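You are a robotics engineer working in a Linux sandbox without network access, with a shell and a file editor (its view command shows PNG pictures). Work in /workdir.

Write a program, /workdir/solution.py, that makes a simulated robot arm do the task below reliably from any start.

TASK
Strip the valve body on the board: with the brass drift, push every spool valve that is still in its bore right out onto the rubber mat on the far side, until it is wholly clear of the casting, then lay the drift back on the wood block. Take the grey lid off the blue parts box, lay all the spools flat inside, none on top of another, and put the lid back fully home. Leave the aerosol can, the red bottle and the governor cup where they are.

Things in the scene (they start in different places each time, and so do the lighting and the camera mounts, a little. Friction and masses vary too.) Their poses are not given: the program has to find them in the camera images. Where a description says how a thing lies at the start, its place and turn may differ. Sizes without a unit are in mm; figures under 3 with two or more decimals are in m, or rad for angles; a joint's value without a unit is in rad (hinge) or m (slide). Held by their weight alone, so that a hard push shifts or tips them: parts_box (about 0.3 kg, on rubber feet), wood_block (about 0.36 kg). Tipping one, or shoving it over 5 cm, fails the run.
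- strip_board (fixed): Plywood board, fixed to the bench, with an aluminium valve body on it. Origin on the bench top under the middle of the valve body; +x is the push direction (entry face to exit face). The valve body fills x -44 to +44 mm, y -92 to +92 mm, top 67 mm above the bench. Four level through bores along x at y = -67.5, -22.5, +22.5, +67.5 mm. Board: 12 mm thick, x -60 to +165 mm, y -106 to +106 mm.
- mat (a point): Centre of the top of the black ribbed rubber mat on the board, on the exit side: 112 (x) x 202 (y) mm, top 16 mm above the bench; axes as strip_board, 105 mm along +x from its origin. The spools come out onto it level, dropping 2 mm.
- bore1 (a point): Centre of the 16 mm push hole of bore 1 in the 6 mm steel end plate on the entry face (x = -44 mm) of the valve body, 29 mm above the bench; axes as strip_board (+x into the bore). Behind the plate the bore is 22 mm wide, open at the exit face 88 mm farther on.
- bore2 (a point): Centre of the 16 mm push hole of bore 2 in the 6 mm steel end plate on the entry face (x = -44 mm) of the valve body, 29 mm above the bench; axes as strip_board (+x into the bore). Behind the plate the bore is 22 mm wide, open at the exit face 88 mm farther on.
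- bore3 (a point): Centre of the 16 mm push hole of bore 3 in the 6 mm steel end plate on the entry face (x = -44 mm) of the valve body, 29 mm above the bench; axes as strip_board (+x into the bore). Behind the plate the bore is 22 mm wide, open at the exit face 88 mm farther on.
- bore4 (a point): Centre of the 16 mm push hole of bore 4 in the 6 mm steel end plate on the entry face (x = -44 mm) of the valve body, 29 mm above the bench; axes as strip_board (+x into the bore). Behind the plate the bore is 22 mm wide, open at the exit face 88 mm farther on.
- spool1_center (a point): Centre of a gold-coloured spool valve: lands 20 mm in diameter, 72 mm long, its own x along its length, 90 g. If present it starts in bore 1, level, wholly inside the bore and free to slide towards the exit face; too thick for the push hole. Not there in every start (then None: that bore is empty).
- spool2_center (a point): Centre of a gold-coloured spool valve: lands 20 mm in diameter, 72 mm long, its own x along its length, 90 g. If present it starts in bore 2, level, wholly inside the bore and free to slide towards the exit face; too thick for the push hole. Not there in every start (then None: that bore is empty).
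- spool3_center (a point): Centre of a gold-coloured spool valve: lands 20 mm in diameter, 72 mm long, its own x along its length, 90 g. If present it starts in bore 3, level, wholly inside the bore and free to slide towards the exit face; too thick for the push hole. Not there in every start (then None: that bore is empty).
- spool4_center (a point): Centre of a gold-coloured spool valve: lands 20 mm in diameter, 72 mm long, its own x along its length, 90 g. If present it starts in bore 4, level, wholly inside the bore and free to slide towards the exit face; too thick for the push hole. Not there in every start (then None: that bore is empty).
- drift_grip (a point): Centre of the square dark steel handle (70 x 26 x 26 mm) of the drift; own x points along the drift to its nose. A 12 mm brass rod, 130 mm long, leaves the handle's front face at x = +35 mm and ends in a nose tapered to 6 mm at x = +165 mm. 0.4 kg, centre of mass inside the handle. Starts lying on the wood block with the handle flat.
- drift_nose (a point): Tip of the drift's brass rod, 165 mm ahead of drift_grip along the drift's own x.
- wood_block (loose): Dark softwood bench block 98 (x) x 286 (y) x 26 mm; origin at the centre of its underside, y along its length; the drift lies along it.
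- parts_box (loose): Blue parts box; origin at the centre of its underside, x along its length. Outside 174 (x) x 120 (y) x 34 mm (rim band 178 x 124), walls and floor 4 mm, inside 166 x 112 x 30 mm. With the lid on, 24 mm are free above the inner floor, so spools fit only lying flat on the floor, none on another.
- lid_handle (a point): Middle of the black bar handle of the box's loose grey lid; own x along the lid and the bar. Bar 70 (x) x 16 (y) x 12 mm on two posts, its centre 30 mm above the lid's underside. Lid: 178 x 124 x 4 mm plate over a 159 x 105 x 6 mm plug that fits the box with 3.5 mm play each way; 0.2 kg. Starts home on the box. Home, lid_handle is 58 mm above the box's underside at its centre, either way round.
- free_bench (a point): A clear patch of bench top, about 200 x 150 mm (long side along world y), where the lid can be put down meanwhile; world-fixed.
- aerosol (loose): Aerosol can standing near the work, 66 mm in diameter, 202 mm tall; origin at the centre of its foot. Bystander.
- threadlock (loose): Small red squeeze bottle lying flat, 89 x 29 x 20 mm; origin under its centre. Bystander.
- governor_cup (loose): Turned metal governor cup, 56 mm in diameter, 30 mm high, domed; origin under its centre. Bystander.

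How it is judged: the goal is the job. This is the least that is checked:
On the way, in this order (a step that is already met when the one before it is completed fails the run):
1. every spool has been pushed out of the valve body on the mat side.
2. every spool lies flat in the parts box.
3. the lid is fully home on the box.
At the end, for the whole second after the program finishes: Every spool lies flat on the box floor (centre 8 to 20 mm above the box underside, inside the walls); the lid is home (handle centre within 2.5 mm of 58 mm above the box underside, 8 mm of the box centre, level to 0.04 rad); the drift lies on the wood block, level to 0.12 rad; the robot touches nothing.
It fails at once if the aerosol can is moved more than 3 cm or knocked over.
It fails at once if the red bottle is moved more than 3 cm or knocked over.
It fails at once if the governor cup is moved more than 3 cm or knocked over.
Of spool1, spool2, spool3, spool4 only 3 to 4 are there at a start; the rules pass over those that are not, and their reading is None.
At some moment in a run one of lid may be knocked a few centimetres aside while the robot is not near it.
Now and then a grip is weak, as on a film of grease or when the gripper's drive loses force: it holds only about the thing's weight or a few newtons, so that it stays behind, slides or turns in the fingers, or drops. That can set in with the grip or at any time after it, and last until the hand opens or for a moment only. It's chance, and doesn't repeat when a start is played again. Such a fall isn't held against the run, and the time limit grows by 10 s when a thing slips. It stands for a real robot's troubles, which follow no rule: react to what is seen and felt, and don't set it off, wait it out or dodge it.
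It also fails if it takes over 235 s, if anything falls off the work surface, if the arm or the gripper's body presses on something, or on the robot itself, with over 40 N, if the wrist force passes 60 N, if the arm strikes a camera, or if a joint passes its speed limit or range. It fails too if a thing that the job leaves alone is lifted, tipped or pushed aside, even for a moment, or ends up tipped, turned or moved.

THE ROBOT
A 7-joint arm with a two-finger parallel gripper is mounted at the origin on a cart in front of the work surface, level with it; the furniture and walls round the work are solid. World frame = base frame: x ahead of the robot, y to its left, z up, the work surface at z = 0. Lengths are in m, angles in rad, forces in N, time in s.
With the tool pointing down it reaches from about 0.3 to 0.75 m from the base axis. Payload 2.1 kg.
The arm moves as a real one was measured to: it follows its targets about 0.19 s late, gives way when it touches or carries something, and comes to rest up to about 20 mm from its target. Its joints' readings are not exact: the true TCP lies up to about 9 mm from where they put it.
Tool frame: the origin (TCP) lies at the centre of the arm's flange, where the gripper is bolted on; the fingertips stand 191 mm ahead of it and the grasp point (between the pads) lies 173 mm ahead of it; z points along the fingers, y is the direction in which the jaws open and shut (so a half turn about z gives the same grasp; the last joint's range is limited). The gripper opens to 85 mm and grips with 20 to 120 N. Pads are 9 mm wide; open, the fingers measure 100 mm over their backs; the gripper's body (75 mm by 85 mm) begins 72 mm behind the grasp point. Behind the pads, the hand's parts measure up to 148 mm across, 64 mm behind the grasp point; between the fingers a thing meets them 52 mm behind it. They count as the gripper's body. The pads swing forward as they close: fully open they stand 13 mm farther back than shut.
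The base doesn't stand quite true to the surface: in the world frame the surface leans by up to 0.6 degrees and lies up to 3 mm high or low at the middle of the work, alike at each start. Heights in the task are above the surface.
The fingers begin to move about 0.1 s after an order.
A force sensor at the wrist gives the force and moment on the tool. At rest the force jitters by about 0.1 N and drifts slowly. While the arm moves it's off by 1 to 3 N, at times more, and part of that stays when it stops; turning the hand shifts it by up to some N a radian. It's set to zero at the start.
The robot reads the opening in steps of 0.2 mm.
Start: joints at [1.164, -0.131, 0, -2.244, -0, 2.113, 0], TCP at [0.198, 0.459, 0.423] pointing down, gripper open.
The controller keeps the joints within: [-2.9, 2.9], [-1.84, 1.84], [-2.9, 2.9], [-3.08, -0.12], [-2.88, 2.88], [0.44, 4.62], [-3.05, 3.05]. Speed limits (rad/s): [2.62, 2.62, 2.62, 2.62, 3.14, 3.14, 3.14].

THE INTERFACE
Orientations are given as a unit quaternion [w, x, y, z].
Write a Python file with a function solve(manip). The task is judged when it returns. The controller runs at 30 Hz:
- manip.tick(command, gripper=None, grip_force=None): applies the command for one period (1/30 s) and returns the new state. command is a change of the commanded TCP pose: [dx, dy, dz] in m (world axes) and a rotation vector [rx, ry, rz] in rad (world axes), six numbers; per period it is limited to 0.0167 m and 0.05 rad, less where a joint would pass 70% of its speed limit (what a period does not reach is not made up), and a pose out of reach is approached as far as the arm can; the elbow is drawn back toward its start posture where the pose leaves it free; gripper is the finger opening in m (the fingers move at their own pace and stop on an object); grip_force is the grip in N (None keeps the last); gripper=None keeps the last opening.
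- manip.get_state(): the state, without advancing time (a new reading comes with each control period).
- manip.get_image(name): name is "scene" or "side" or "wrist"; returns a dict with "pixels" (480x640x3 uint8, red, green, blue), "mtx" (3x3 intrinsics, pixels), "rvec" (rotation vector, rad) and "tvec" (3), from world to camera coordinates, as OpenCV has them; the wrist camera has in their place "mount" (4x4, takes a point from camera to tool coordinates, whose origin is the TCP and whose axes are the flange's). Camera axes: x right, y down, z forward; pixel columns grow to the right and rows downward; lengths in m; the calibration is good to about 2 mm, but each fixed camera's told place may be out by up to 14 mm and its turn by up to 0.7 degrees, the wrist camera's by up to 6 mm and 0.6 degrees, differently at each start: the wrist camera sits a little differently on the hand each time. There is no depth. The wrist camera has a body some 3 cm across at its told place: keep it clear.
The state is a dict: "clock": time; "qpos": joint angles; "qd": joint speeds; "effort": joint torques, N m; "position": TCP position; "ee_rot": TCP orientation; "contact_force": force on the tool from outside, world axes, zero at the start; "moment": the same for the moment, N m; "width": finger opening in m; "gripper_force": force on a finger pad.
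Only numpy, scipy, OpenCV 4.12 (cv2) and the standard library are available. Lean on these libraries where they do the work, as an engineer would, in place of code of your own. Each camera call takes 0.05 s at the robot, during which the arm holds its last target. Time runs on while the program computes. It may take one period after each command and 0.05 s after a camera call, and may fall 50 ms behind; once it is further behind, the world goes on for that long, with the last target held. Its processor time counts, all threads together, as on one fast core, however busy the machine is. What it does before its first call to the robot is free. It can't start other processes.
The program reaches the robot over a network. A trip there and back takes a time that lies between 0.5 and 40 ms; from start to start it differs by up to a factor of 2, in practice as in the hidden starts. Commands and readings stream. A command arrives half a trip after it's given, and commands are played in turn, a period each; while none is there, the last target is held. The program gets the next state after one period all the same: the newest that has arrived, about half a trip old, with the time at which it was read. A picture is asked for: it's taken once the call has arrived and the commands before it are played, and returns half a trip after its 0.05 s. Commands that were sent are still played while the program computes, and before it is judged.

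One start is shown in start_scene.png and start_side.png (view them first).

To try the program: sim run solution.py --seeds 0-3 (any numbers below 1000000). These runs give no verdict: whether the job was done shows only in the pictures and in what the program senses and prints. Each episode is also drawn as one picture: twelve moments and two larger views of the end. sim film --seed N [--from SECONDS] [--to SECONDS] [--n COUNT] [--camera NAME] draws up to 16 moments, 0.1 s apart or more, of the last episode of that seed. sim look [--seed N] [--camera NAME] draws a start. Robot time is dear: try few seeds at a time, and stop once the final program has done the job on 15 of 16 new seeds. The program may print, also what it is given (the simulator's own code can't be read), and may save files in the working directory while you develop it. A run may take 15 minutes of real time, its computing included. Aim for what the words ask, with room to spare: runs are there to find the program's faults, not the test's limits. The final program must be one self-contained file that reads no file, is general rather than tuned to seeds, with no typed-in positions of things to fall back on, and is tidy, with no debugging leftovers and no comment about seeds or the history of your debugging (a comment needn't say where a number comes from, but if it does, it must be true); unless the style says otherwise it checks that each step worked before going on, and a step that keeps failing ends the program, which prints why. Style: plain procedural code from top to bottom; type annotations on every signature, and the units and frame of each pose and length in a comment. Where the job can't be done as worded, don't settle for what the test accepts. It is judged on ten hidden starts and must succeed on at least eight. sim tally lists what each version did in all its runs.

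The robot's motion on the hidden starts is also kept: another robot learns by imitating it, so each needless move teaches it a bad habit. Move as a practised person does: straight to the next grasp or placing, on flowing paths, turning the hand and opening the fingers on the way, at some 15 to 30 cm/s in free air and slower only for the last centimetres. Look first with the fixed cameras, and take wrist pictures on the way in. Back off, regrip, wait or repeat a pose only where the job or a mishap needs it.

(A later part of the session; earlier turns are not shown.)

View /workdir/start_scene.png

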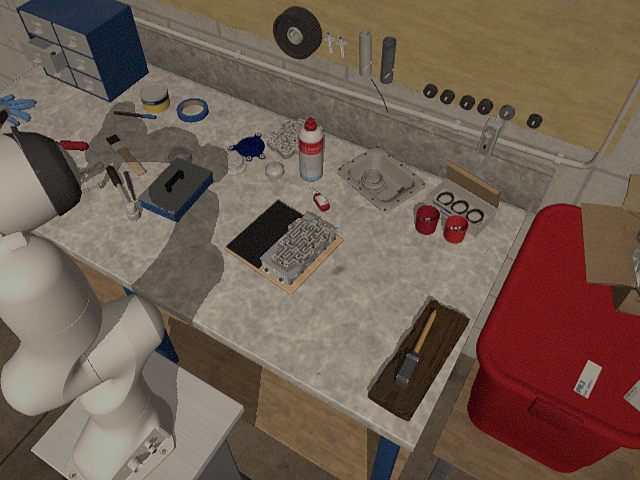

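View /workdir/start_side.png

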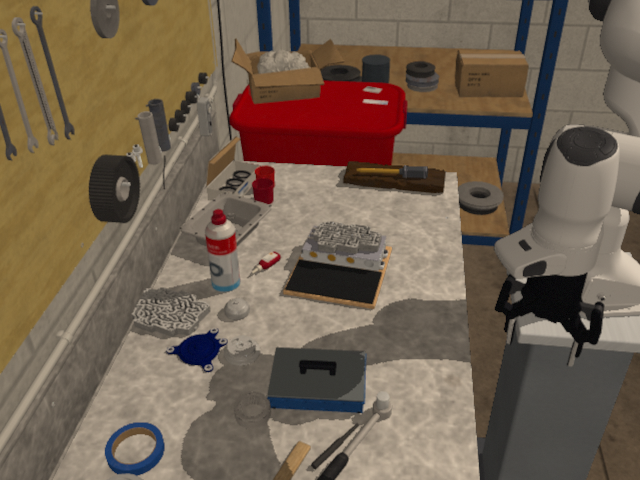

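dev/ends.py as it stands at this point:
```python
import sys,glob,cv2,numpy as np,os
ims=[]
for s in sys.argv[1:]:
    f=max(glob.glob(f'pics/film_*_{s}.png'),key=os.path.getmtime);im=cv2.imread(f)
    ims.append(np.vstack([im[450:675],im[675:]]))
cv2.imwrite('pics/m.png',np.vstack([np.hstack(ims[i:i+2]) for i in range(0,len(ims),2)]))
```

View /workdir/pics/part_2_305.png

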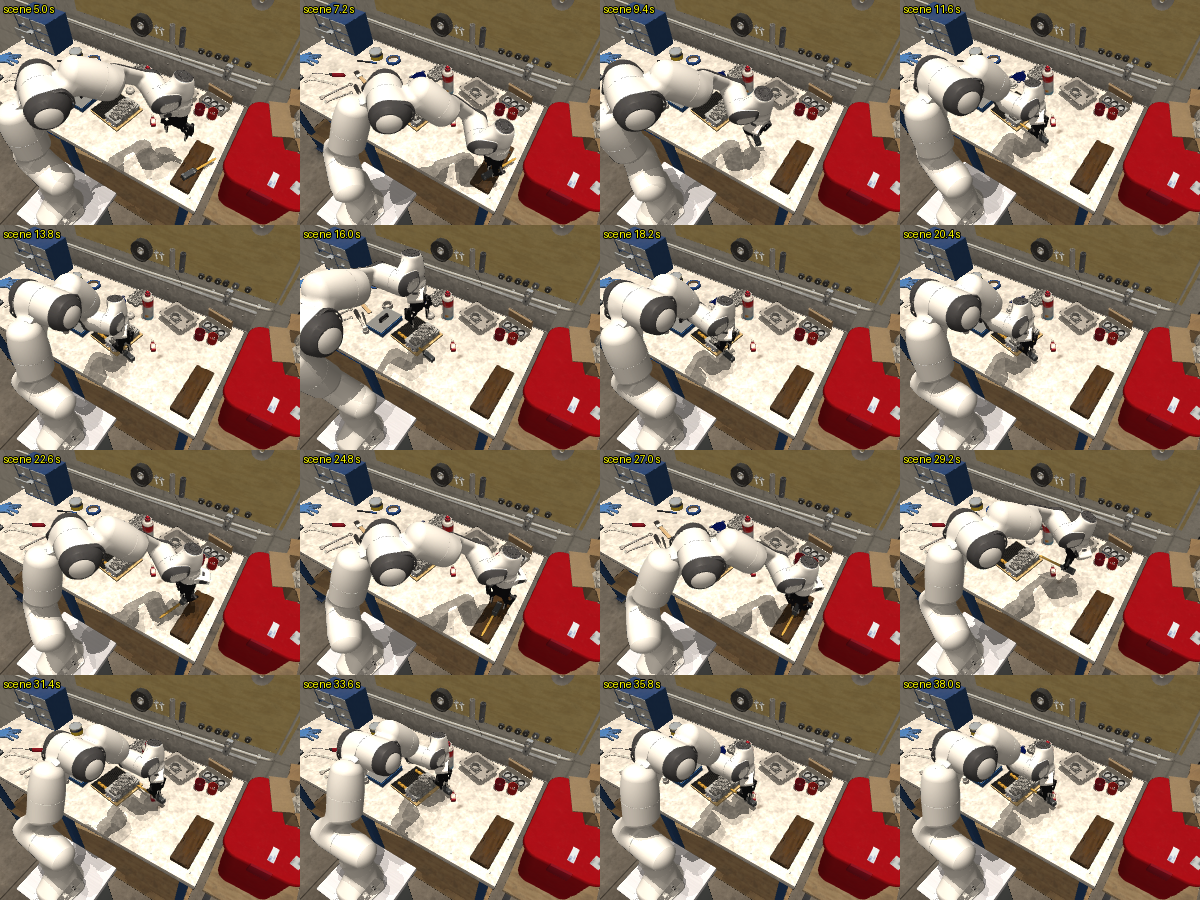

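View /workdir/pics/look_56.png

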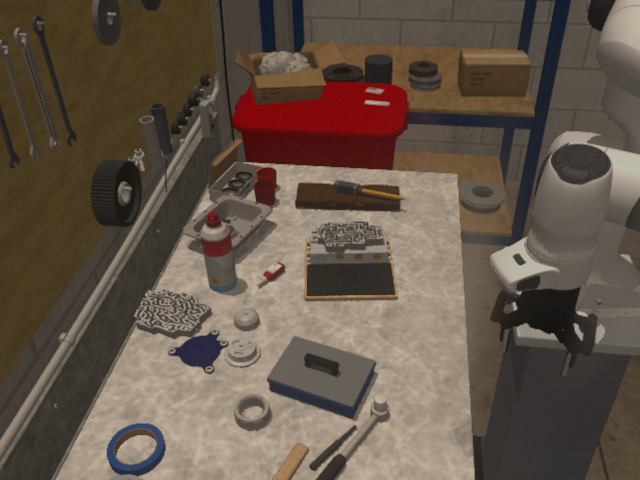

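```bash
cd /workdir && sim run solution.py --seeds 308-311 && python3 dev/ends.py 308 309 310 311; sim tally | tail -2
```

View /workdir/pics/m.png

```text
seed 308: ran (60.05 s, 0.9 s of it while the program computed)
  peaks (forces smoothed over 0.04 s; joint_speed as a share of its limit): {'wrist_N': 6.13, 'joint_speed': 0.48}
  printed:
    done: 3 spools boxed, lid home, drift on its block
seed 309: ran (60.5 s, 0.9 s of it while the program computed)
  peaks (forces smoothed over 0.04 s; joint_speed as a share of its limit): {'wrist_N': 6.56, 'joint_speed': 0.41}
  printed:
    done: 3 spools boxed, lid home, drift on its block
seed 310: ran (69.66 s, 1.1 s of it while the program computed)
  peaks (forces smoothed over 0.04 s; joint_speed as a share of its limit): {'wrist_N': 7.34, 'joint_speed': 0.4}
  printed:
    done: 4 spools boxed, lid home, drift on its block
seed 311: ran (72.56 s, 0.97 s of it while the program computed)
  peaks (forces smoothed over 0.04 s; joint_speed as a share of its limit): {'wrist_N': 5.8, 'joint_speed': 0.38}
  printed:
    done: 4 spools boxed, lid home, drift on its block
seed 308 drawn, picture: /workdir/pics/film_49_308.png
seed 309 drawn, picture: /workdir/pics/film_49_309.png
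seed 310 drawn, picture: /workdir/pics/film_49_310.png
seed 311 drawn, picture: /workdir/pics/film_49_311.png
4 run
version 19, solution.py as it stands: 12 runs, on seeds 300-311; peak wrist force 15 N, highest fall 3 mm, largest shift of a thing to be left alone 0 mm
version 20, dev/run.py: 1 runs, on seeds 301; peak wrist force 5 N, highest fall 0 mm, largest shift of a thing to be left alone 0 mm
```

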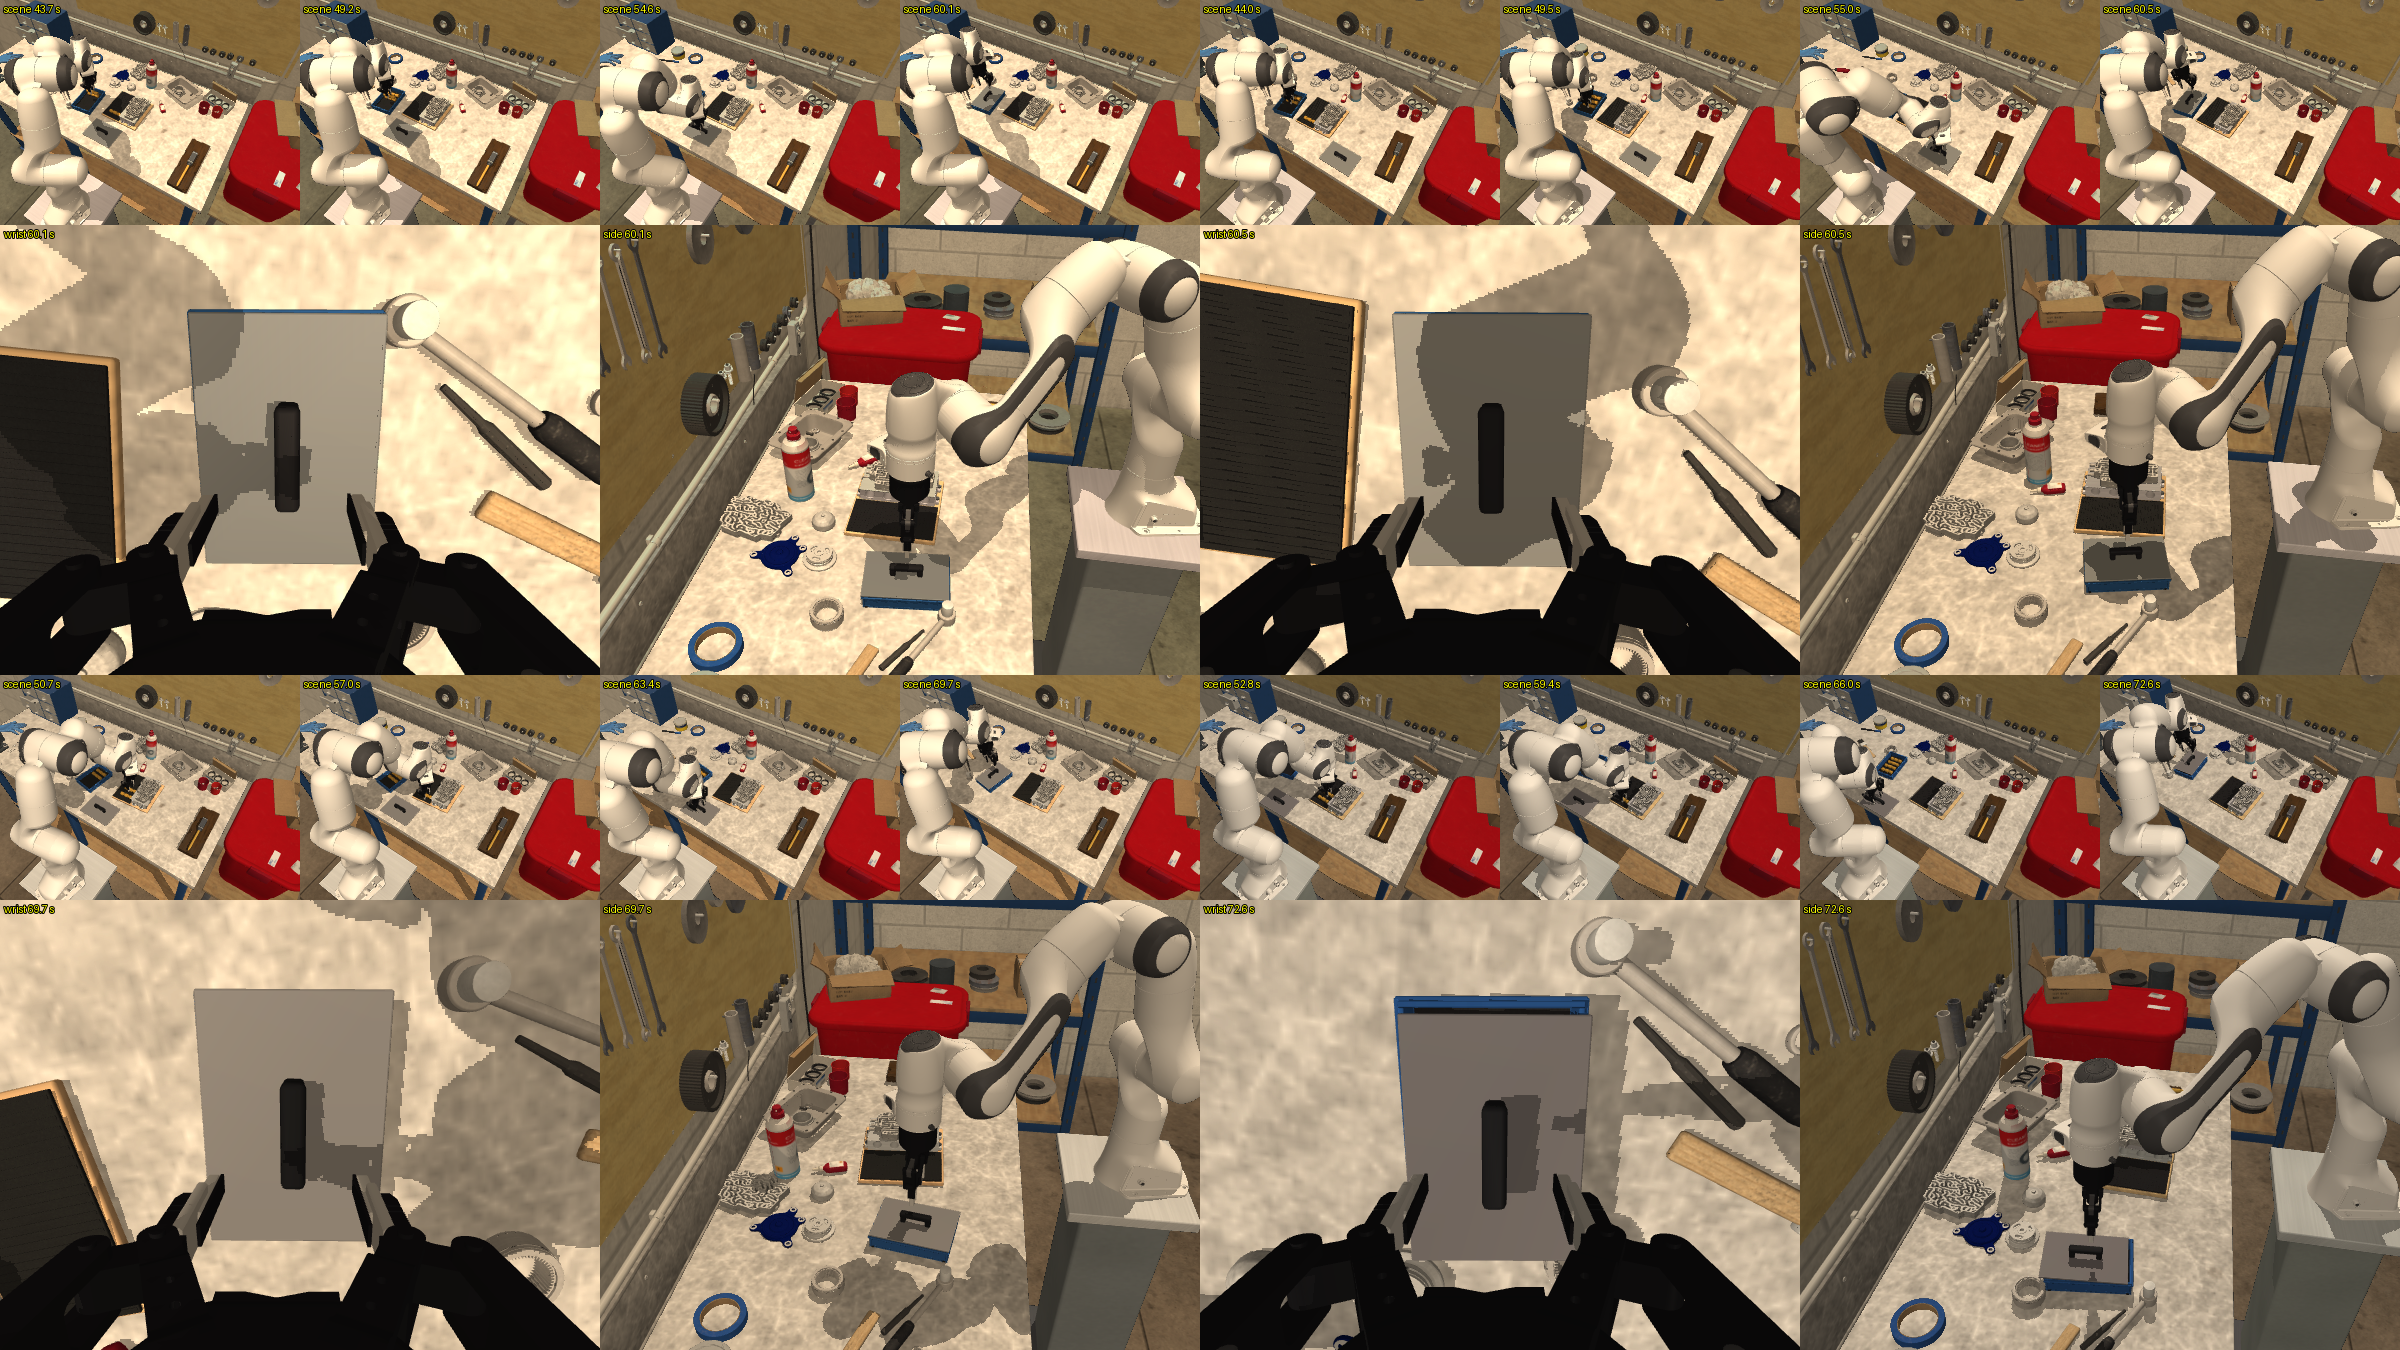

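```bash
cd /workdir && cat parts/g_box.py; sim film --seed 311 --from 65 --to 72.5 --n 16 --camera wrist
```

```bash
cd /workdir && cat parts/c_models.py
```

```text


# ------------------------------------------------------------------------------ the lid
LID_GRIP = make_pose(z=0.004)           # the hand in the lid's frame


# Pitch and roll (rad) and height of the bar above the bench (m) at which a fallen lid may lie.
LID_LIES = [(0.0, 0.0, height) for height in (LID_ON_BENCH, 0.045, 0.062)] + [
    (pitch, roll, 0.046) for pitch, roll in ((-0.2, 0), (0.2, 0), (0, -0.25), (0, 0.25))]


def find_bar(view: View, centre: Array, reach: float, yaws: Array) -> Array:
    """Level pose (world) of what looks most like the lid's bar within `reach` (m) of `centre` (world, m)."""
    bar, _ = search(view, LID_PATCHES, centre, reach, yaws, 0.004)
    return search(view, LID_PATCHES, bar[:3, 3], 0.012, around(yaw_of(bar), 0.12, 0.03), 0.0015)[0]


def measure_lid(view: View, bar: Array, pitch: float, roll: float, tilt: float) -> tuple[Array, float]:
    """Pose of the lid (world) and share of its outline matched, from the level pose of its bar
    (world) and a pitch and roll (rad) that may be out by `tilt` (rad)."""
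    guess = bar @ make_pose(pitch=pitch, roll=roll)
    return fit([view], guess, lid_outline, [0.005, 0.005, 0.006, tilt, tilt, 0.05], (10, 5, 3, 3), 0.005)


def settled(job: Job, view: View, lid: Array) -> Array:
    """The lid's pose (world) from a view, made exact if it is about flat on the bench or the box."""
    height = (invert(job.board) @ lid)[2, 3]
    for rest in (LID_ON_BENCH, LID_HOME + 0.001):
        if lid[2, 2] > np.cos(0.08) and abs(height - rest) < 0.008:
            return resting(job, along_sight(view, lid, rest - height), rest)
    return lid


def find_fallen_lid(job: Job) -> None:
    """After a mishap: look for the lid from high above the place where it was last."""
    view = overview(job.arm, job.lid[:3, 3])
    for part in (view, blanked(view, cuboid(job.board @ make_pose(0.05, 0, 0.03), (0.11, 0.101, 0.015)))):
        bar = find_bar(part, resting(job, job.lid, 0.046)[:3, 3], 0.16, around(0, 1.55, 0.1))
        fits = [measure_lid(view, along_sight(view, bar, height - 0.046), pitch, roll, 0.1)
                for pitch, roll, height in LID_LIES]
        lid, share = max(fits, key=lambda pair: pair[1])
        if share > 0.6:
            job.lid = lid
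            return
    raise StepFailed("the lid is not to be seen")


def take_lid(job: Job) -> Array:
    """Grasp the lid by its bar; gives its pose in the hand frame."""
    arm = job.arm
    for _ in range(TRIES):
        goal = either_way(resting(job, job.lid, job.lid[2, 3]) @ LID_GRIP, arm.goal[3])
        travel(arm, raised(goal, 0.11), 0.09)
        arm.opening = 0.05
        move(arm, raised(goal, 0.05), BRISK)
        come_over(arm, 0.025)
        view = wrist_view(arm)
        _, _, _, yaw, pitch, roll = pose_numbers(job.lid)
        bar = find_bar(view, job.lid[:3, 3], 0.07, around(yaw, 0.4, 0.1))
        lid, share = measure_lid(view, bar, pitch, roll, 0.03)
        note("lid", round(share, 2), pose_numbers(invert(job.board) @ lid))
        if share > 0.6:
            job.lid = settled(job, view, lid)
            exact = either_way(job.lid @ LID_GRIP, arm.goal[3])
            if np.linalg.norm(exact[:2] - goal[:2]) > 0.012:
                move(arm, raised(exact, 0.04), BRISK)
            if grasp(arm, exact, 0.015, 70, 2.0):
                x, _, z, yaw, pitch, _ = pose_numbers(invert(hand_pose(arm)) @ job.lid)
                return make_pose(x, 0, z, np.pi * np.round(yaw / np.pi), pitch)
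            release(arm, 0.05)
        print("the lid is not where it should be; looking for it")
        find_fallen_lid(job)
    raise StepFailed("the lid cannot be grasped")


def follow_lid(job: Job) -> bool:
    """After the lid has slipped from the fingers: find it, unless it stayed behind at job.lid;
    whether it fell elsewhere."""
    print("the lid slipped")
    arm = job.arm
    hand = hand_pose(arm)
    halt(arm)
    release(arm, 0.05)
    fell = bool(np.linalg.norm(hand[:2, 3] - job.lid[:2, 3]) > 0.03)
    if fell:
        job.lid = hand
        find_fallen_lid(job)
    return fell


def clutter(view: View, half: Sequence[int], cell: float) -> Array:
    """Plan of the bench about WORK_CENTRE (see plan_view): 1 where a view shows more than bare top."""
    colours = cv2.GaussianBlur(np.nan_to_num(plan_view(view, WORK_CENTRE, half, cell)), (3, 3), 0)
    light = colours.mean(axis=2).astype(np.float32)
    rough = cv2.morphologyEx(light, cv2.MORPH_GRADIENT, np.ones((3, 3)))
    return ((light < 0.5) | (rough > 0.17) | (np.abs(shade(colours, "warmth")) > 0.2)).astype(np.float32)


def parking_place(job: Job, side: View) -> Array:
    """A pose (world) for the lid on bare bench near the box.  Only what the side camera shows both
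    now and at the start is in the way, so the arm's shadow does not count."""
    half, cell = (70, 110), 0.005
    first = corrected(job, job.first_views["side"], "side")
    taken = np.minimum(clutter(first, half, cell), clutter(side, half, cell))
    x, y = np.meshgrid(*(WORK_CENTRE[k] + np.arange(-half[k], half[k] + 1) * cell for k in (0, 1)))
    points = np.dstack([x, y, np.zeros_like(x)])
    for pose, size in ((job.board @ make_pose(0.0525), (0.115, 0.108)), (job.box, (0.092, 0.065)),
                       (job.block, (0.052, 0.145))):
        taken[np.all(np.abs(apply(invert(pose), points)[..., :2]) < size, axis=-1)] = 3
    reach = np.hypot(x, y)
    # The things that must be left alone stand on the far side, and the near side has the bench's edge.
    way = (np.hypot(x - job.box[0, 3], y - job.box[1, 3]) + 4 * np.maximum(x - WORK_CENTRE[0] + 0.05, 0)
           + 2 * np.maximum(WORK_CENTRE[0] - 0.17 - x, 0) + 10 * ((reach < 0.315) | (reach > 0.68)))
    best_cost, best = np.inf, job.box
    for yaw in (0.0, np.pi / 2):
        cost = way + 0.03 * abs(wrap(yaw - yaw_of(job.board), np.pi))
        for margin, weight in ((0.005, 30), (0.025, 1.0)):
            size = np.round(np.add((0.089, 0.062), margin) / cell).astype(int) * 2 + 1
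            cost = cost + weight * cv2.blur(taken, tuple(size[::-1] if yaw else size))
        at = np.unravel_index(np.argmin(cost), cost.shape)
        if cost[at] < best_cost:
            best_cost, best = cost[at], make_pose(x[at], y[at], 0, yaw)
    note("park", best_cost, pose_numbers(best))
    if best_cost > 2:
        raise StepFailed("there is no bare patch of bench for the lid")
    return resting(job, best, LID_ON_BENCH)


def open_box(job: Job) -> None:
    """Take the lid off and put it down on the bench."""
    arm = job.arm
    side = look(job, "side")
    place = None
    for _ in range(TRIES):
        held = take_lid(job)
        if place is None:
            if np.linalg.norm(job.lid[:2, 3] - job.box[:2, 3]) < 0.02:
                job.box = resting(job, job.lid, 0)
            place = parking_place(job, side)
        goal = either_way(place @ LID_GRIP, goal_for(job.board)[3])
        if (travel(arm, raised(goal, 0.08), max(arm.goal[2] + 0.035, 0.10), emptied(arm))
                and set_down(arm, goal, 0.04)):
            job.lid = resting(job, hand_pose(arm) @ held, LID_ON_BENCH)
            return
        if follow_lid(job) and np.linalg.norm(job.lid[:2, 3] - place[:2, 3]) < 0.015:
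            return
    raise StepFailed("the lid keeps slipping")


def spot_box(job: Job, view: View) -> bool:
    """Note where a wrist view shows the open box."""
    guess = job.box
    for _ in range(2):
        box, share = fit([view], guess, box_outline, [0.008, 0.008, 0.003, 0.005, 0.005, 0.06],
                         (16, 6, 3), 0.005)
        note("box", round(share, 2), pose_numbers(box))
        if share > 0.6:
            job.box = sight_height(job, view, box, 0.0)
            return True
        guess, _ = search(view, BOX_PATCHES[:5], job.box[:3, 3], 0.05,
                          around(yaw_of(job.box), 0.3, 0.05), 0.004)
    return False


def seat_lid(job: Job, held: Array, look_first: bool) -> Optional[bool]:
    """Carry the lid (`held`, hand frame) to the box and let it go there; whether it is then
    home, or None if it was lost on the way.  If the box may have been nudged, `look_first`."""
    arm, lost = job.arm, emptied(job.arm)
    unwound = np.arctan2(job.box[1, 3], job.box[0, 3]) - np.pi
    goal = either_way(job.box @ make_pose(z=LID_HOME) @ LID_GRIP, unwound)
    clear = max(arm.goal[2] + 0.035, 0.11)
    if look_first:
        travel(arm, goal_for(make_pose(*goal) @ make_pose(-0.13, 0, 0.09)), clear, lost)
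        arrive(arm, 0.01, lost)
        view = wrist_view(arm)
        plate = cuboid(hand_in(arm, view) @ held @ make_pose(z=-0.02), (0.092, 0.065, 0))
        spot_box(job, blanked(view, plate))
    if not (travel(arm, raised(goal, 0.045), clear, lost) and move(arm, raised(goal, 0.022), 0.07, lost)):
        return None
    view = wrist_view(arm)
    hand = hand_in(arm, view)
    lid, share = fit([view], hand @ held, lid_outline, [0.004, 5e-4, 0.002, 0.002, 0.004, 0.002],
                     spacing=0.005)
    note("lid in hand", round(share, 2), pose_numbers(held), pose_numbers(invert(hand) @ lid))
    if share > 0.5:
        held = invert(hand) @ lid
    home = job.box @ make_pose(z=LID_HOME, yaw=np.pi * np.round((yaw_of(lid) - yaw_of(job.box)) / np.pi))
    if not set_down(arm, goal_for(home @ invert(held), goal[3]), 0.06):
        return None
    felt_height = (invert(home) @ hand_pose(arm) @ held)[2, 3]
    move(arm, raised(arm.goal, 0.08), BRISK)
    arrive(arm, 0.02)
    view = wrist_view(arm)
    job.lid, share = fit([view], home, lid_outline, [0.005, 0.005, 0.004, 0.002, 0.002, 0.04],
                         (12, 5, 3), 0.005)
    x, y, z = apply(invert(home), job.lid[:3, 3])
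    note("home", round(share, 2), np.array([x, y, z, felt_height]) * 1e3)
    # A lid that is off centre by more than its play rides on the rim, 3 to 6 mm high.  On the
    # box it looks about 2 mm higher than it is.
    return share > 0.55 and max(abs(x), abs(y)) < 0.005 and (z - 0.002 + felt_height) / 2 < 0.003


def close_box(job: Job) -> None:
    """Put the lid home on the box."""
    nudged_box = False
    for _ in range(TRIES):
        home = seat_lid(job, take_lid(job), nudged_box)
        if home:
            return
        if home is None:
            nudged_box = follow_lid(job) or nudged_box
        else:
            print("the lid is not home; placing it again")
            nudged_box = True
    raise StepFailed("the lid does not go home")


# ------------------------------------------------------------------------------ the spools
SPOOL_HALF = (0.039, 0.011, 0.011)  # a block that just holds a spool, m
# The hand in a spool's frame, fingertips 2.5 mm above its underside: gripping its middle, or its ends.
SIDE_GRIP, END_GRIP = make_pose(z=0.0105), make_pose(z=0.0025, yaw=np.pi / 2)
# Ways to take a spool, best first: the grip, the opening before it and the width gripped (m).
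SPOOL_GRIPS = [(SIDE_GRIP, 0.036, 0.018), (END_GRIP, 0.085, 0.071), (SIDE_GRIP, 0.027, 0.018),
               (END_GRIP, 0.079, 0.071)]


def measure_spool(views: Sequence[View], guess: Array, rise: float, tilt: float) -> tuple[Array, float]:
    """Pose of a spool (world) and share of its outline matched, from a guess that may be out
    by `rise` (m) in height and `tilt` (rad) in pitch."""
    return fit(views, guess, spool_outline, [0.004, 0.004, rise, 1e-4, tilt, 0.07], (7, 4, 2), 0.003)


def spools_about(view: View, centre: Array, reach: Any, yaws: Array, most: int) -> list[Array]:
    """Rough poses (world) of at most `most` spools within `reach` (m) of `centre` (world, m)."""
    found: list[Array] = []
    while len(found) < most:
        pose, score = search(view, SPOOL_PATCHES, centre, reach, yaws, 0.003)
        if score < 0.4:
            break
        pose, _ = search(view, SPOOL_PATCHES, pose[:3, 3], 0.009, around(yaw_of(pose), 0.12, 0.04), 0.0015)
        found.append(pose)
        view = blanked(view, cuboid(pose, (0.036, 0.009, 0.004)))
    return found


def axis_points(spool: Array) -> Array:
    """Points (m) along a spool's axis, in the frame that its pose is given in."""
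    return apply(spool, np.outer(np.linspace(-0.036, 0.036, 13), [1, 0, 0]))


def spools_in_box(job: Job, view: View, most: int) -> list[Array]:
    """Poses (box frame) of at most `most` spools that a wrist view shows in or on the box."""
    guesses = spools_about(view, apply(job.box, [0, 0, ON_FLOOR]), (0.09, 0.07),
                           around(yaw_of(job.box), 1.5, 0.157), most)
    spools = []
    for guess in guesses:
        spool, share = measure_spool([view], guess, 0.01, 0.1)
        if share < 0.5:
            above, _ = search(view, SPOOL_PATCHES, along_sight(view, guess, 0.02)[:3, 3], 0.018,
                              around(yaw_of(guess), 0.08, 0.04), 0.0015)
            spool, share = measure_spool([view], above, 0.01, 0.1)
            spool = spool if share > 0.6 else guess
        note("in box", round(share, 2), pose_numbers(invert(job.box) @ spool))
        spools.append(invert(job.box) @ spool)
    return spools


def lies_flat(spool: Array, others: Sequence[Array]) -> bool:
    """Whether a spool lies on the box's floor; all poses are in the box's frame."""
    points = axis_points(spool)
    beneath = [other for other in others if other[2, 3] < spool[2, 3]
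               and cdist(points[2:-2, :2], axis_points(other)[2:-2, :2]).min() < 0.0165]
    return (not beneath and spool[2, 3] < ON_FLOOR + 0.013
            and bool(np.all(np.abs(points[:, :2]) < [0.086, 0.059])))


def room_about(job: Job, points: Array, inside: Sequence[Array]) -> Array:
    """Level distance (m, negative within) from world points (m) to the nearest higher thing: the
    box's walls, the spools `inside` it (box frame), those on the mat, the board or the casting."""
    # Each thing is the pose (world) of the middle of its top, and its half length and width (m).
    things = [(job.box @ make_pose(side * 0.086, 0, 0.034), (0.005, 0.062)) for side in (-1, 1)]
    things += [(job.box @ make_pose(0, side * 0.059, 0.034), (0.089, 0.005)) for side in (-1, 1)]
    things += [(job.board @ make_pose(0.0525, 0, 0.012), (0.1125, 0.106)),
               (job.board @ make_pose(z=0.067), (0.044, 0.092))]
    things += [(spool @ make_pose(z=0.010), (0.036, 0.010))
               for spool in [job.box @ pose for pose in inside] + job.spools]
    room = np.full(points.shape[:-1], 0.05)
    for top, half in things:
        local = apply(invert(top), points)
        beyond = np.abs(local[..., :2]) - half
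        gap = np.linalg.norm(np.maximum(beyond, 0), axis=-1) + np.minimum(beyond.max(axis=-1), 0)
        room = np.where(local[..., 2] < 0, np.minimum(room, gap), room)
    return room


def free_slot(job: Job, inside: Sequence[Array], by_ends: bool) -> Array:
    """Where (box frame) to lay a spool so that it and the fingers clear the walls and the spools
    `inside` (box frame): across the box if possible, filling it from the far end."""
    slots = np.array(list(product(np.arange(-0.049, 0.05, 0.002), np.arange(-0.028, 0.029, 0.007),
                                  np.arange(4) * np.pi / 4)))
    # The spool's and the fingers' footprint as discs: x, y (spool frame, m) and radius (m).
    tips = [(side * 0.041, 0, 0.005) if by_ends else (0, side * 0.014, 0.005) for side in (-1, 1)]
    discs = np.array([(x, 0, 0.010) for x in np.linspace(-0.028, 0.028, 5)] + tips)
    cos, sin = np.cos(slots[:, 2:]), np.sin(slots[:, 2:])
    x = slots[:, :1] + cos * discs[:, 0] - sin * discs[:, 1]
    y = slots[:, 1:2] + sin * discs[:, 0] + cos * discs[:, 1]
    room = room_about(job, apply(job.box, np.dstack([x, y, np.full_like(x, 0.006)])), inside)
    room = np.minimum(room, np.minimum(0.081 - np.abs(x), 0.054 - np.abs(y)))
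    room = np.minimum((room - discs[:, 2]).min(axis=1), 0.003)
    merit = (50 * room + np.sign(job.box[0, 0]) * slots[:, 0] - np.abs(slots[:, 1])
             - 0.15 * np.abs(np.cos(slots[:, 2])))
    x, y, yaw = slots[np.argmax(merit)]
    return make_pose(x, y, ON_FLOOR, yaw)


def ranked_grips(job: Job, spool: Array, inside: Sequence[Array]) -> list[tuple[Array, float, float]]:
    """SPOOL_GRIPS for a spool (world), those that are short of room for the fingers last."""
    def room(option: tuple[Array, float, float]) -> float:
        grip, opening, _ = option
        tips = [(0, side * (opening / 2 + 0.004), -grip[2, 3] - 0.005) for side in (-1, 1)]
        return min(room_about(job, apply(spool @ grip, tips), inside).min(), 0.005)

    return sorted(SPOOL_GRIPS, key=room, reverse=True)


def spot_on_mat(job: Job, spool: Array) -> Optional[Array]:
    """Come down towards a spool that should lie near a pose (world) on the mat, where it came
    out; gives its pose (world) as seen on the way, or None."""
    arm = job.arm
    goal = either_way(resting(job, spool, ON_MAT) @ SIDE_GRIP, goal_for(job.board)[3])
    travel(arm, raised(goal, 0.10), 0.085)
    arm.opening = 0.038
    move(arm, raised(goal, 0.045), BRISK)
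    come_over(arm, 0.02)
    view = wrist_view(arm)
    sight_board(job, view, job.board)
    view = reposed(arm, view)
    found = spools_about(view, resting(job, spool, ON_MAT)[:3, 3], 0.018,
                         around(yaw_of(spool), 0.2, 0.07), 1)
    if not found:
        return None
    spool, share = measure_spool([view], found[0], 0.0005, 0.002)
    note("spool", round(share, 2), pose_numbers(invert(job.board) @ spool))
    return spool if share > 0.5 else found[0]


def spot_fallen(job: Job, spool: Array, inside: Sequence[Array]) -> Optional[Array]:
    """After a mishap: the pose (world) of the spool that lies or leans near a rough pose (world),
    and is none of those `inside` the box (box frame), or None.  Two views give its height."""
    arm = job.arm
    goal = either_way(make_pose(*spool[:3, 3], yaw_of(spool)), goal_for(job.board)[3])
    aside = -0.07 * np.sign(make_pose(*goal)[:3, 1] @ goal[:3])
    views = []
    for offset in (make_pose(-0.03, aside, 0.115), make_pose(-0.015, 0, 0.10)):
        travel(arm, goal_for(make_pose(*goal) @ offset, goal[3]), 0.085)
        arm.opening = 0.07
        arrive(arm, 0.012)
        views.append(wrist_view(arm))
    view = views[1]
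    for other in inside:
        view = blanked(view, cuboid(job.box @ other, (0.036, 0.005, 0.001)))
    fits = [measure_spool(views, along_sight(view, guess, rise), 0.012, 0.25)
            for guess in spools_about(view, spool[:3, 3], 0.035, around(yaw_of(spool), 1.5, 0.07), 1)
            for rise in (-0.012, 0.0, 0.012, 0.024)]
    for f in fits: note("   spool fit", f[1], pose_numbers(f[0]))
    spool, share = max(fits, key=lambda pair: pair[1], default=(spool, 0.0))
    return spool if share > 0.4 else None


def take_spool(job: Job, spool: Array, inside: Sequence[Array], misses: int) -> Optional[Array]:
    """From above it, grasp the spool at a pose (world), minding those `inside` the box (box
    frame) and the grasps already missed; gives its pose in the hand frame, or None."""
    arm = job.arm
    _, _, _, _, pitch, _ = pose_numbers(spool)
    spool = make_pose(*spool[:3, 3], yaw_of(spool), pitch if abs(pitch) > 0.15 else 0.0)
    grip, opening, width = ranked_grips(job, spool, inside)[misses % 2]
    goal = either_way(spool @ grip, arm.goal[3])
    arm.opening = opening
    if np.linalg.norm(goal[:2] - arm.goal[:2]) > 0.008 or np.linalg.norm(goal[3:] - arm.goal[3:]) > 0.15:
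        move(arm, raised(goal, 0.045), BRISK)
        come_over(arm, 0.005)
    if not grasp(arm, goal, width, 50, 0.9):
        release(arm, opening)
        return None
    x, _, z = apply(invert(hand_pose(arm)), spool[:3, 3])
    return make_pose(x, 0, z, yaw_of(grip))


def stow_spool(job: Job, held: Array, inside: list[Array]) -> bool:
    """Lay the spool in the hand (`held`, hand frame) in the box beside those `inside` (box
    frame), which are brought up to date; False if it is lost on the way."""
    arm, lost = job.arm, emptied(job.arm)
    by_ends = abs(yaw_of(held)) > 1

    def goal_at(slot: Array, yaw: float) -> Array:
        over = either_way(job.box @ slot @ make_pose(yaw=yaw_of(held)), yaw)
        return goal_for(make_pose(*over) @ make_pose(*-held[:3, 3]), over[3])

    goal = goal_at(free_slot(job, inside, by_ends), goal_for(job.board)[3])
    short = goal_for(make_pose(*goal) @ make_pose(-0.05, 0, 0.085), goal[3])
    if not (travel(arm, short, max(arm.goal[2] + 0.035, 0.075), lost)
            and move(arm, raised(goal, 0.045), BRISK, lost)):
        return False
    view = wrist_view(arm)
    view = blanked(view, cuboid(hand_in(arm, view) @ held, SPOOL_HALF))
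    spot_box(job, view)
    seen = spools_in_box(job, reposed(arm, view), len(inside) + 1) if inside else []
    if len(seen) >= len(inside):
        inside[:] = seen
    slot = free_slot(job, inside, by_ends)
    exact = goal_at(slot, goal[3])
    if np.linalg.norm(exact[:2] - goal[:2]) > 0.008 or abs(exact[3] - goal[3]) > 0.2:
        move(arm, raised(exact, 0.045), BRISK, lost)
    if not set_down(arm, exact, 0.080 if by_ends else 0.028):
        return False
    inside.append(slot)
    return True


def inspect_box(job: Job) -> list[Array]:
    """Rise above the box and give the poses (box frame) of the spools that are in or on it."""
    arm = job.arm
    goal = either_way(job.box @ make_pose(z=0.125, yaw=np.pi / 2), goal_for(job.board)[3])
    travel(arm, goal_for(make_pose(*goal) @ make_pose(-0.04), goal[3]), 0.07)
    arrive(arm, 0.04)
    view = wrist_view(arm)
    if not spot_box(job, view):
        raise StepFailed("the wrist camera does not see the open box")
    return spools_in_box(job, reposed(arm, view), job.spool_count)


def find_stray(job: Job, tried: Sequence[Array]) -> Array:
    """After a mishap: the rough pose (world) of a spool that lies outside the box.  The fixed
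    cameras are asked for new gold away from the poses already `tried` (world), then the wrist
    camera goes looking."""
    known = [cuboid(job.box @ make_pose(z=0.02), (0.08, 0.053, 0.012)),
             cuboid(job.block @ make_pose(z=0.024), (0.055, 0.15, 0.024))]
    for name, first in job.first_views.items():
        view = look(job, name)
        old_gold = (shade(first.colours, "gold") > 0.3).astype(np.uint8)
        view.colours[cv2.dilate(old_gold, np.ones((3, 3))) > 0] = np.nan
        for corners in known + [cuboid(pose, SPOOL_HALF) for pose in tried]:
            view = blanked(view, corners)
        pose, score = search(view, SPOOL_PATCHES, WORK_CENTRE + [0, 0, 0.016], (0.26, 0.47),
                             around(0, 1.5, 0.2), 0.004)
        note("stray", name, score, pose_numbers(pose))
        if score > 0.4:
            return pose
    between = (job.box[:3, 3] + apply(job.board, [0.1, 0, 0])) / 2
    for place in (between, between - [0.17, 0, 0], between + [0.15, 0, 0], apply(job.board, [-0.1, 0, 0])):
        view = overview(job.arm, place)
        for corners in known:
            view = blanked(view, corners)
        for guess in spools_about(view, place + [0, 0, 0.016], 0.2, around(0, 1.5, 0.157), 5):
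            pose, share = measure_spool([view], guess, 0.004, 0.02)
            note("stray wrist", share, pose_numbers(pose))
            if share > 0.55 and all(np.linalg.norm(pose[:2, 3] - old[:2, 3]) > 0.02 for old in tried):
                return pose
    raise StepFailed("a spool fell and no camera sees it")


def fill_box(job: Job) -> None:
    """Lay every spool flat in the box."""
    arm = job.arm
    inside: list[Array] = []    # poses in the box's frame
    tried: list[Array] = []     # poses (world) at which no spool was found
    job.spools.sort(key=lambda spool: -spool[0, 3])
    inspect, misses = False, 0
    for _ in range(job.spool_count + 2 * TRIES):
        askew = []
        if inspect:
            inside = inspect_box(job)
            askew = [pose for pose in inside if not lies_flat(pose, inside)]
        on_mat = bool(job.spools) and not askew
        if askew:
            print("a spool lies askew in the box; laying it again")
            highest = max(askew, key=lambda pose: pose[2, 3])
            inside = [pose for pose in inside if pose is not highest]
            spool = spot_fallen(job, job.box @ highest, inside)
        elif on_mat:
            spool = spot_on_mat(job, job.spools.pop(0))
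        elif len(inside) < job.spool_count:
            print("a spool is missing; looking for it")
            rough = find_stray(job, tried)
            spool = spot_fallen(job, rough, inside)
            tried = tried + [rough] if spool is None else []
        else:
            return
        held = None if spool is None else take_spool(job, spool, inside, 0 if on_mat else misses)
        misses = misses + 1 if held is None and spool is not None else 0
        if held is None:
            inspect = bool(askew)
        elif stow_spool(job, held, inside):
            inspect = not (on_mat and job.spools)
        else:
            print("a spool slipped")
            halt(arm)
            release(arm, 0.028)
            inspect = np.linalg.norm(arm.goal[:2] - job.box[:2, 3]) < 0.13
            if on_mat and np.linalg.norm(arm.goal[:2] - spool[:2, 3]) < 0.04:
                job.spools.insert(0, spool)
                inspect = False
    raise StepFailed("the spools do not all end up flat in the box")


# ------------------------------------------------------------------------------ the task

def solve(manip: Any) -> None:
    """Do the whole job; if a step keeps failing, stop and say why."""
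    try:
        job = survey(manip)
        pass_over_board(job, goal_for(job.drift @ DRIFT_LOOK))
        strip_valve_body(job)
        open_box(job)
        fill_box(job)
        close_box(job)
        print(f"done: {job.spool_count} spools boxed, lid home, drift on its block")
    except StepFailed as failure:
        print(f"stopped: {failure}")
picture: /workdir/pics/part_3_311.png
```

```text

# ------------------------------------------------------------------------------ the things
BOARD_PATCHES: list[Patch] = [
    ("black", 1.0, 0.065, 0.159, -0.099, 0.099, 0.016),
    ("black", -0.3, 0.165, 0.180, -0.099, 0.099, 0.012),
    ("black", -0.15, 0.065, 0.159, 0.105, 0.120, 0.012),
    ("black", -0.15, 0.065, 0.159, -0.120, -0.105, 0.012),
    ("black", -0.3, -0.030, 0.030, -0.070, 0.070, 0.060),
    ("wood", 0.2, 0.161, 0.166, -0.104, 0.104, 0.010),
    ("wood", 0.1, 0.050, 0.160, 0.101, 0.106, 0.010),
    ("wood", 0.1, 0.050, 0.160, -0.106, -0.101, 0.010),
    ("wood", 0.2, -0.060, -0.046, -0.104, 0.104, 0.012)]
LEDGE_PATCHES: list[Patch] = [
    ("wood", 1.0, -0.060, -0.044, -0.106, 0.106, 0.012),
    ("wood", -0.5, -0.078, -0.066, -0.106, 0.106, 0.012),
    ("wood", -0.5, -0.038, -0.026, -0.090, 0.090, 0.012),
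    ("wood", -0.2, -0.060, -0.044, 0.107, 0.125, 0.012),
    ("wood", -0.2, -0.060, -0.044, -0.125, -0.107, 0.012)]
BLOCK_PATCHES: list[Patch] = [
    ("dark wood", 1.0, -0.049, 0.049, -0.143, 0.143, 0.018),
    ("dark wood", -0.2, -0.075, -0.055, -0.143, 0.143, 0.018),
    ("dark wood", -0.2, 0.055, 0.075, -0.143, 0.143, 0.018)]
DRIFT_PATCHES: list[Patch] = [
    ("brass", 1.0, 0.044, 0.162, -0.004, 0.004, 0.0),
    ("brass", -0.5, 0.044, 0.162, 0.012, 0.020, 0.0),
    ("brass", -0.5, 0.044, 0.162, -0.020, -0.012, 0.0),
    ("brass", -0.2, 0.169, 0.185, -0.006, 0.006, 0.0),
    ("steel", 0.6, -0.035, 0.035, -0.012, 0.012, 0.006)]
STUCK_DRIFT_PATCHES: list[Patch] = [
    ("steel", 1.0, -0.035, 0.043, -0.012, 0.012, 0.006),
    ("black", 0.5, -0.022, 0.022, -0.012, 0.012, 0.013),
    ("black", -0.25, -0.035, 0.035, 0.020, 0.030, -0.013),
    ("black", -0.25, -0.035, 0.035, -0.030, -0.020, -0.013),
    ("black", -0.25, -0.055, -0.042, -0.012, 0.012, -0.013),
    ("brass", 0.5, 0.046, 0.058, -0.005, 0.005, 0.0)]
LID_PATCHES: list[Patch] = [
    ("gloom", 1.0, -0.033, 0.033, -0.006, 0.006, 0.003),
    ("gloom", -0.3, -0.033, 0.033, 0.011, 0.030, 0.003),
    ("gloom", -0.3, -0.033, 0.033, -0.030, -0.011, 0.003),
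    ("gloom", -0.2, 0.038, 0.055, -0.008, 0.008, 0.003),
    ("gloom", -0.2, -0.055, -0.038, -0.008, 0.008, 0.003),
    ("blue", -0.3, -0.060, 0.060, -0.035, 0.035, -0.020),
    ("wood", -0.3, -0.060, 0.060, -0.035, 0.035, -0.020)]
BOX_PATCHES: list[Patch] = [
    ("blue", 1.0, -0.087, 0.087, -0.065, -0.055, 0.017),
    ("blue", 1.0, -0.087, 0.087, 0.055, 0.065, 0.017),
    ("blue", 0.7, -0.092, -0.082, -0.060, 0.060, 0.017),
    ("blue", 0.7, 0.082, 0.092, -0.060, 0.060, 0.017),
    ("blue", -1.0, -0.080, 0.080, -0.055, 0.055, 0.038),
    ("steel", 0.6, -0.087, 0.087, -0.060, 0.060, 0.038),
    ("black", 0.3, -0.034, 0.034, -0.007, 0.007, 0.060)]
SPOOL_PATCHES: list[Patch] = [
    ("gold", 1.0, -0.035, 0.035, -0.007, 0.007, 0.0),
    ("gold", -0.2, -0.035, 0.035, 0.011, 0.014, 0.0),
    ("gold", -0.2, -0.035, 0.035, -0.014, -0.011, 0.0),
    ("gold", -0.2, 0.040, 0.050, -0.007, 0.007, 0.0),
    ("gold", -0.2, -0.050, -0.040, -0.007, 0.007, 0.0)]
PAD_PATCHES: list[Patch] = [
    ("black", 1.0, -0.0045, 0.0045, y - 0.0005, y + 0.0005, z)
    for z in np.arange(0.176, 0.132, -0.004) for y in (-0.0435, 0.0435)]


def pad_outline(_eye: Array) -> list[Edge]:
    """The black pads of the fully open fingers, in the tool frame (m)."""
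    edges: list[Edge] = []
    for face, back in ((0.0427, 0.0439), (-0.0427, -0.0439)):
        edges += [("darkness", (0.0044, face, 0.176), (0.0044, face, 0.136), (-1, 0, 0)),
                  ("darkness", (-0.0044, back, 0.175), (-0.0044, back, 0.135), (1, 0, 0)),
                  ("darkness", (-0.003, face, 0.178), (0.003, face, 0.178), (0, 0, -1)),
                  ("darkness", (-0.003, back, 0.1335), (0.003, back, 0.1335), (0, 0, 1))]
    return edges


def flanks(name: str, eye: Array, radius: float, x0: float, x1: float) -> list[Edge]:
    """The two sides of a cylinder about the own x axis from x0 to x1 (m), seen from `eye`."""
    bearing = np.arctan2(eye[2], eye[1])
    spread = np.arccos(radius / np.hypot(eye[1], eye[2]))
    sides = [(np.cos(angle), np.sin(angle)) for angle in (bearing - spread, bearing + spread)]
    return [(name, (x0, radius * y, radius * z), (x1, radius * y, radius * z), (0, -y, -z))
            for y, z in sides]


def rod_outline(eye: Array) -> list[Edge]:
    """The drift's brass rod and its two ends, in the drift's frame (m).  Shading makes the
    rod look a little thinner than it is."""
    ends: list[Edge] = [
        ("yellowness", (0.0448, -0.003, 0.0056), (0.0448, 0.003, 0.0056), (1, 0, 0)),
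        ("yellowness", (0.165, -0.0015, 0.002), (0.165, 0.0015, 0.002), (-1, 0, 0))]
    return flanks("yellowness", eye, 0.0058, 0.050, 0.148) + 8 * ends


def ring_outline(_eye: Array) -> list[Edge]:
    """The four bright rings on the drift's handle, in the drift's frame (m)."""
    sides = [(ring + side * 0.0008, side) for ring in (-0.029, -0.025, 0.025, 0.029) for side in (-1, 1)]
    return 2 * [("darkness", (x, -0.008, 0.013), (x, 0.008, 0.013), (side, 0, 0)) for x, side in sides]


def drift_outline(eye: Array) -> list[Edge]:
    """The drift's rod and rings, in its own frame (m)."""
    return rod_outline(eye) + ring_outline(eye)


def rectangle(name: str, x0: float, x1: float, y0: float, y1: float, z: float,
              sign: int = 1, corner: float = 0.004) -> list[Edge]:
    """The sides of a level rectangle (own frame, m) short of its corners; the shade is higher
    inside it, or outside it if `sign` is -1."""
    return [(name, (x0, y0 + corner, z), (x0, y1 - corner, z), (sign, 0, 0)),
            (name, (x1, y0 + corner, z), (x1, y1 - corner, z), (-sign, 0, 0)),
            (name, (x0 + corner, y0, z), (x1 - corner, y0, z), (0, sign, 0)),
            (name, (x0 + corner, y1, z), (x1 - corner, y1, z), (0, -sign, 0))]


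def slab(eye: Array, x0: float, x1: float, y0: float, y1: float, top: float, foot: float) -> list[Edge]:
    """The outline of a dark slab (own frame, m): the foot of the sides that face `eye`, the top
    of the others."""
    tops, feet = (rectangle("darkness", x0, x1, y0, y1, z) for z in (top, foot))
    return [upper if np.dot(eye - upper[1], upper[3]) > 0 else lower for upper, lower in zip(tops, feet)]


def board_outline(eye: Array) -> list[Edge]:
    """What the casting leaves in sight of the mat and of the plywood ledge before the entry
    face, in the board's frame (m)."""
    edges: list[Edge] = []
    if eye[0] > -0.08:
        edges += slab(eye, 0.049 if eye[0] > 0.06 else 0.080, 0.161, -0.101, 0.101, 0.016, 0.012)
        edges = edges if eye[0] > 0.06 else edges[1:]
    if eye[0] < -0.02:
        z = 0.001 if eye[0] < -0.06 else 0.011
        edges += [("warmth", (-0.060, -0.1, z), (-0.060, 0.1, z), (1, 0, 0))]
        for side in (-1, 1):
            y, z = side * 0.106, 0.001 if side * eye[1] > 0.106 else 0.011
            edges += 6 * [("warmth", (-0.056, y, z), (-0.044, y, z), (0, -side, 0))]
    return edges


def lid_outline(eye: Array) -> list[Edge]:
    """The lid's plate and handle bar, in the frame of the bar's middle (m)."""
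    return (rectangle("contrast", -0.089, 0.089, -0.062, 0.062, -0.020)
            + 3 * slab(eye, -0.035, 0.035, -0.008, 0.008, 0.0035, -0.0035))


def box_outline(eye: Array) -> list[Edge]:
    """The open box's rim and dark floor, in the box's frame (m)."""
    rim = rectangle("blueness", -0.089, 0.089, -0.062, 0.062, 0.0335)
    mouth = rectangle("blueness", -0.083, 0.083, -0.056, 0.056, 0.034, -1)
    floor = rectangle("blueness", -0.083, 0.083, -0.056, 0.056, 0.004, -1, 0.015)
    edges: list[Edge] = []
    for outer, upper, lower in zip(rim, mouth, floor):
        within = np.dot(eye - outer[1], outer[3])
        edges += [outer, lower] if within > 0.008 else [upper]
    return edges


def spool_outline(eye: Array) -> list[Edge]:
    """A spool's three lands and its two ends, in its own frame (m).  Blur makes the lands look
    a little thicker than they are."""
    edges = [edge for x0, x1 in ((-0.034, -0.022), (-0.008, 0.008), (0.022, 0.034))
             for edge in flanks("yellowness", eye, 0.0102, x0, x1)]
    up = np.array([eye[1], eye[2]]) / np.hypot(eye[1], eye[2])
    for side in (-1, 1):
        y, z = 0.0099 * up * (-1 if side * eye[0] > 0.036 else 1)
        ends = [(side * 0.036, y + turn * up[1], z - turn * up[0]) for turn in (-0.003, 0.003)]
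        edges += 6 * [("yellowness", *ends, (-side, 0, 0))]
    return edges
```

View /workdir/pics/part_3_311.png

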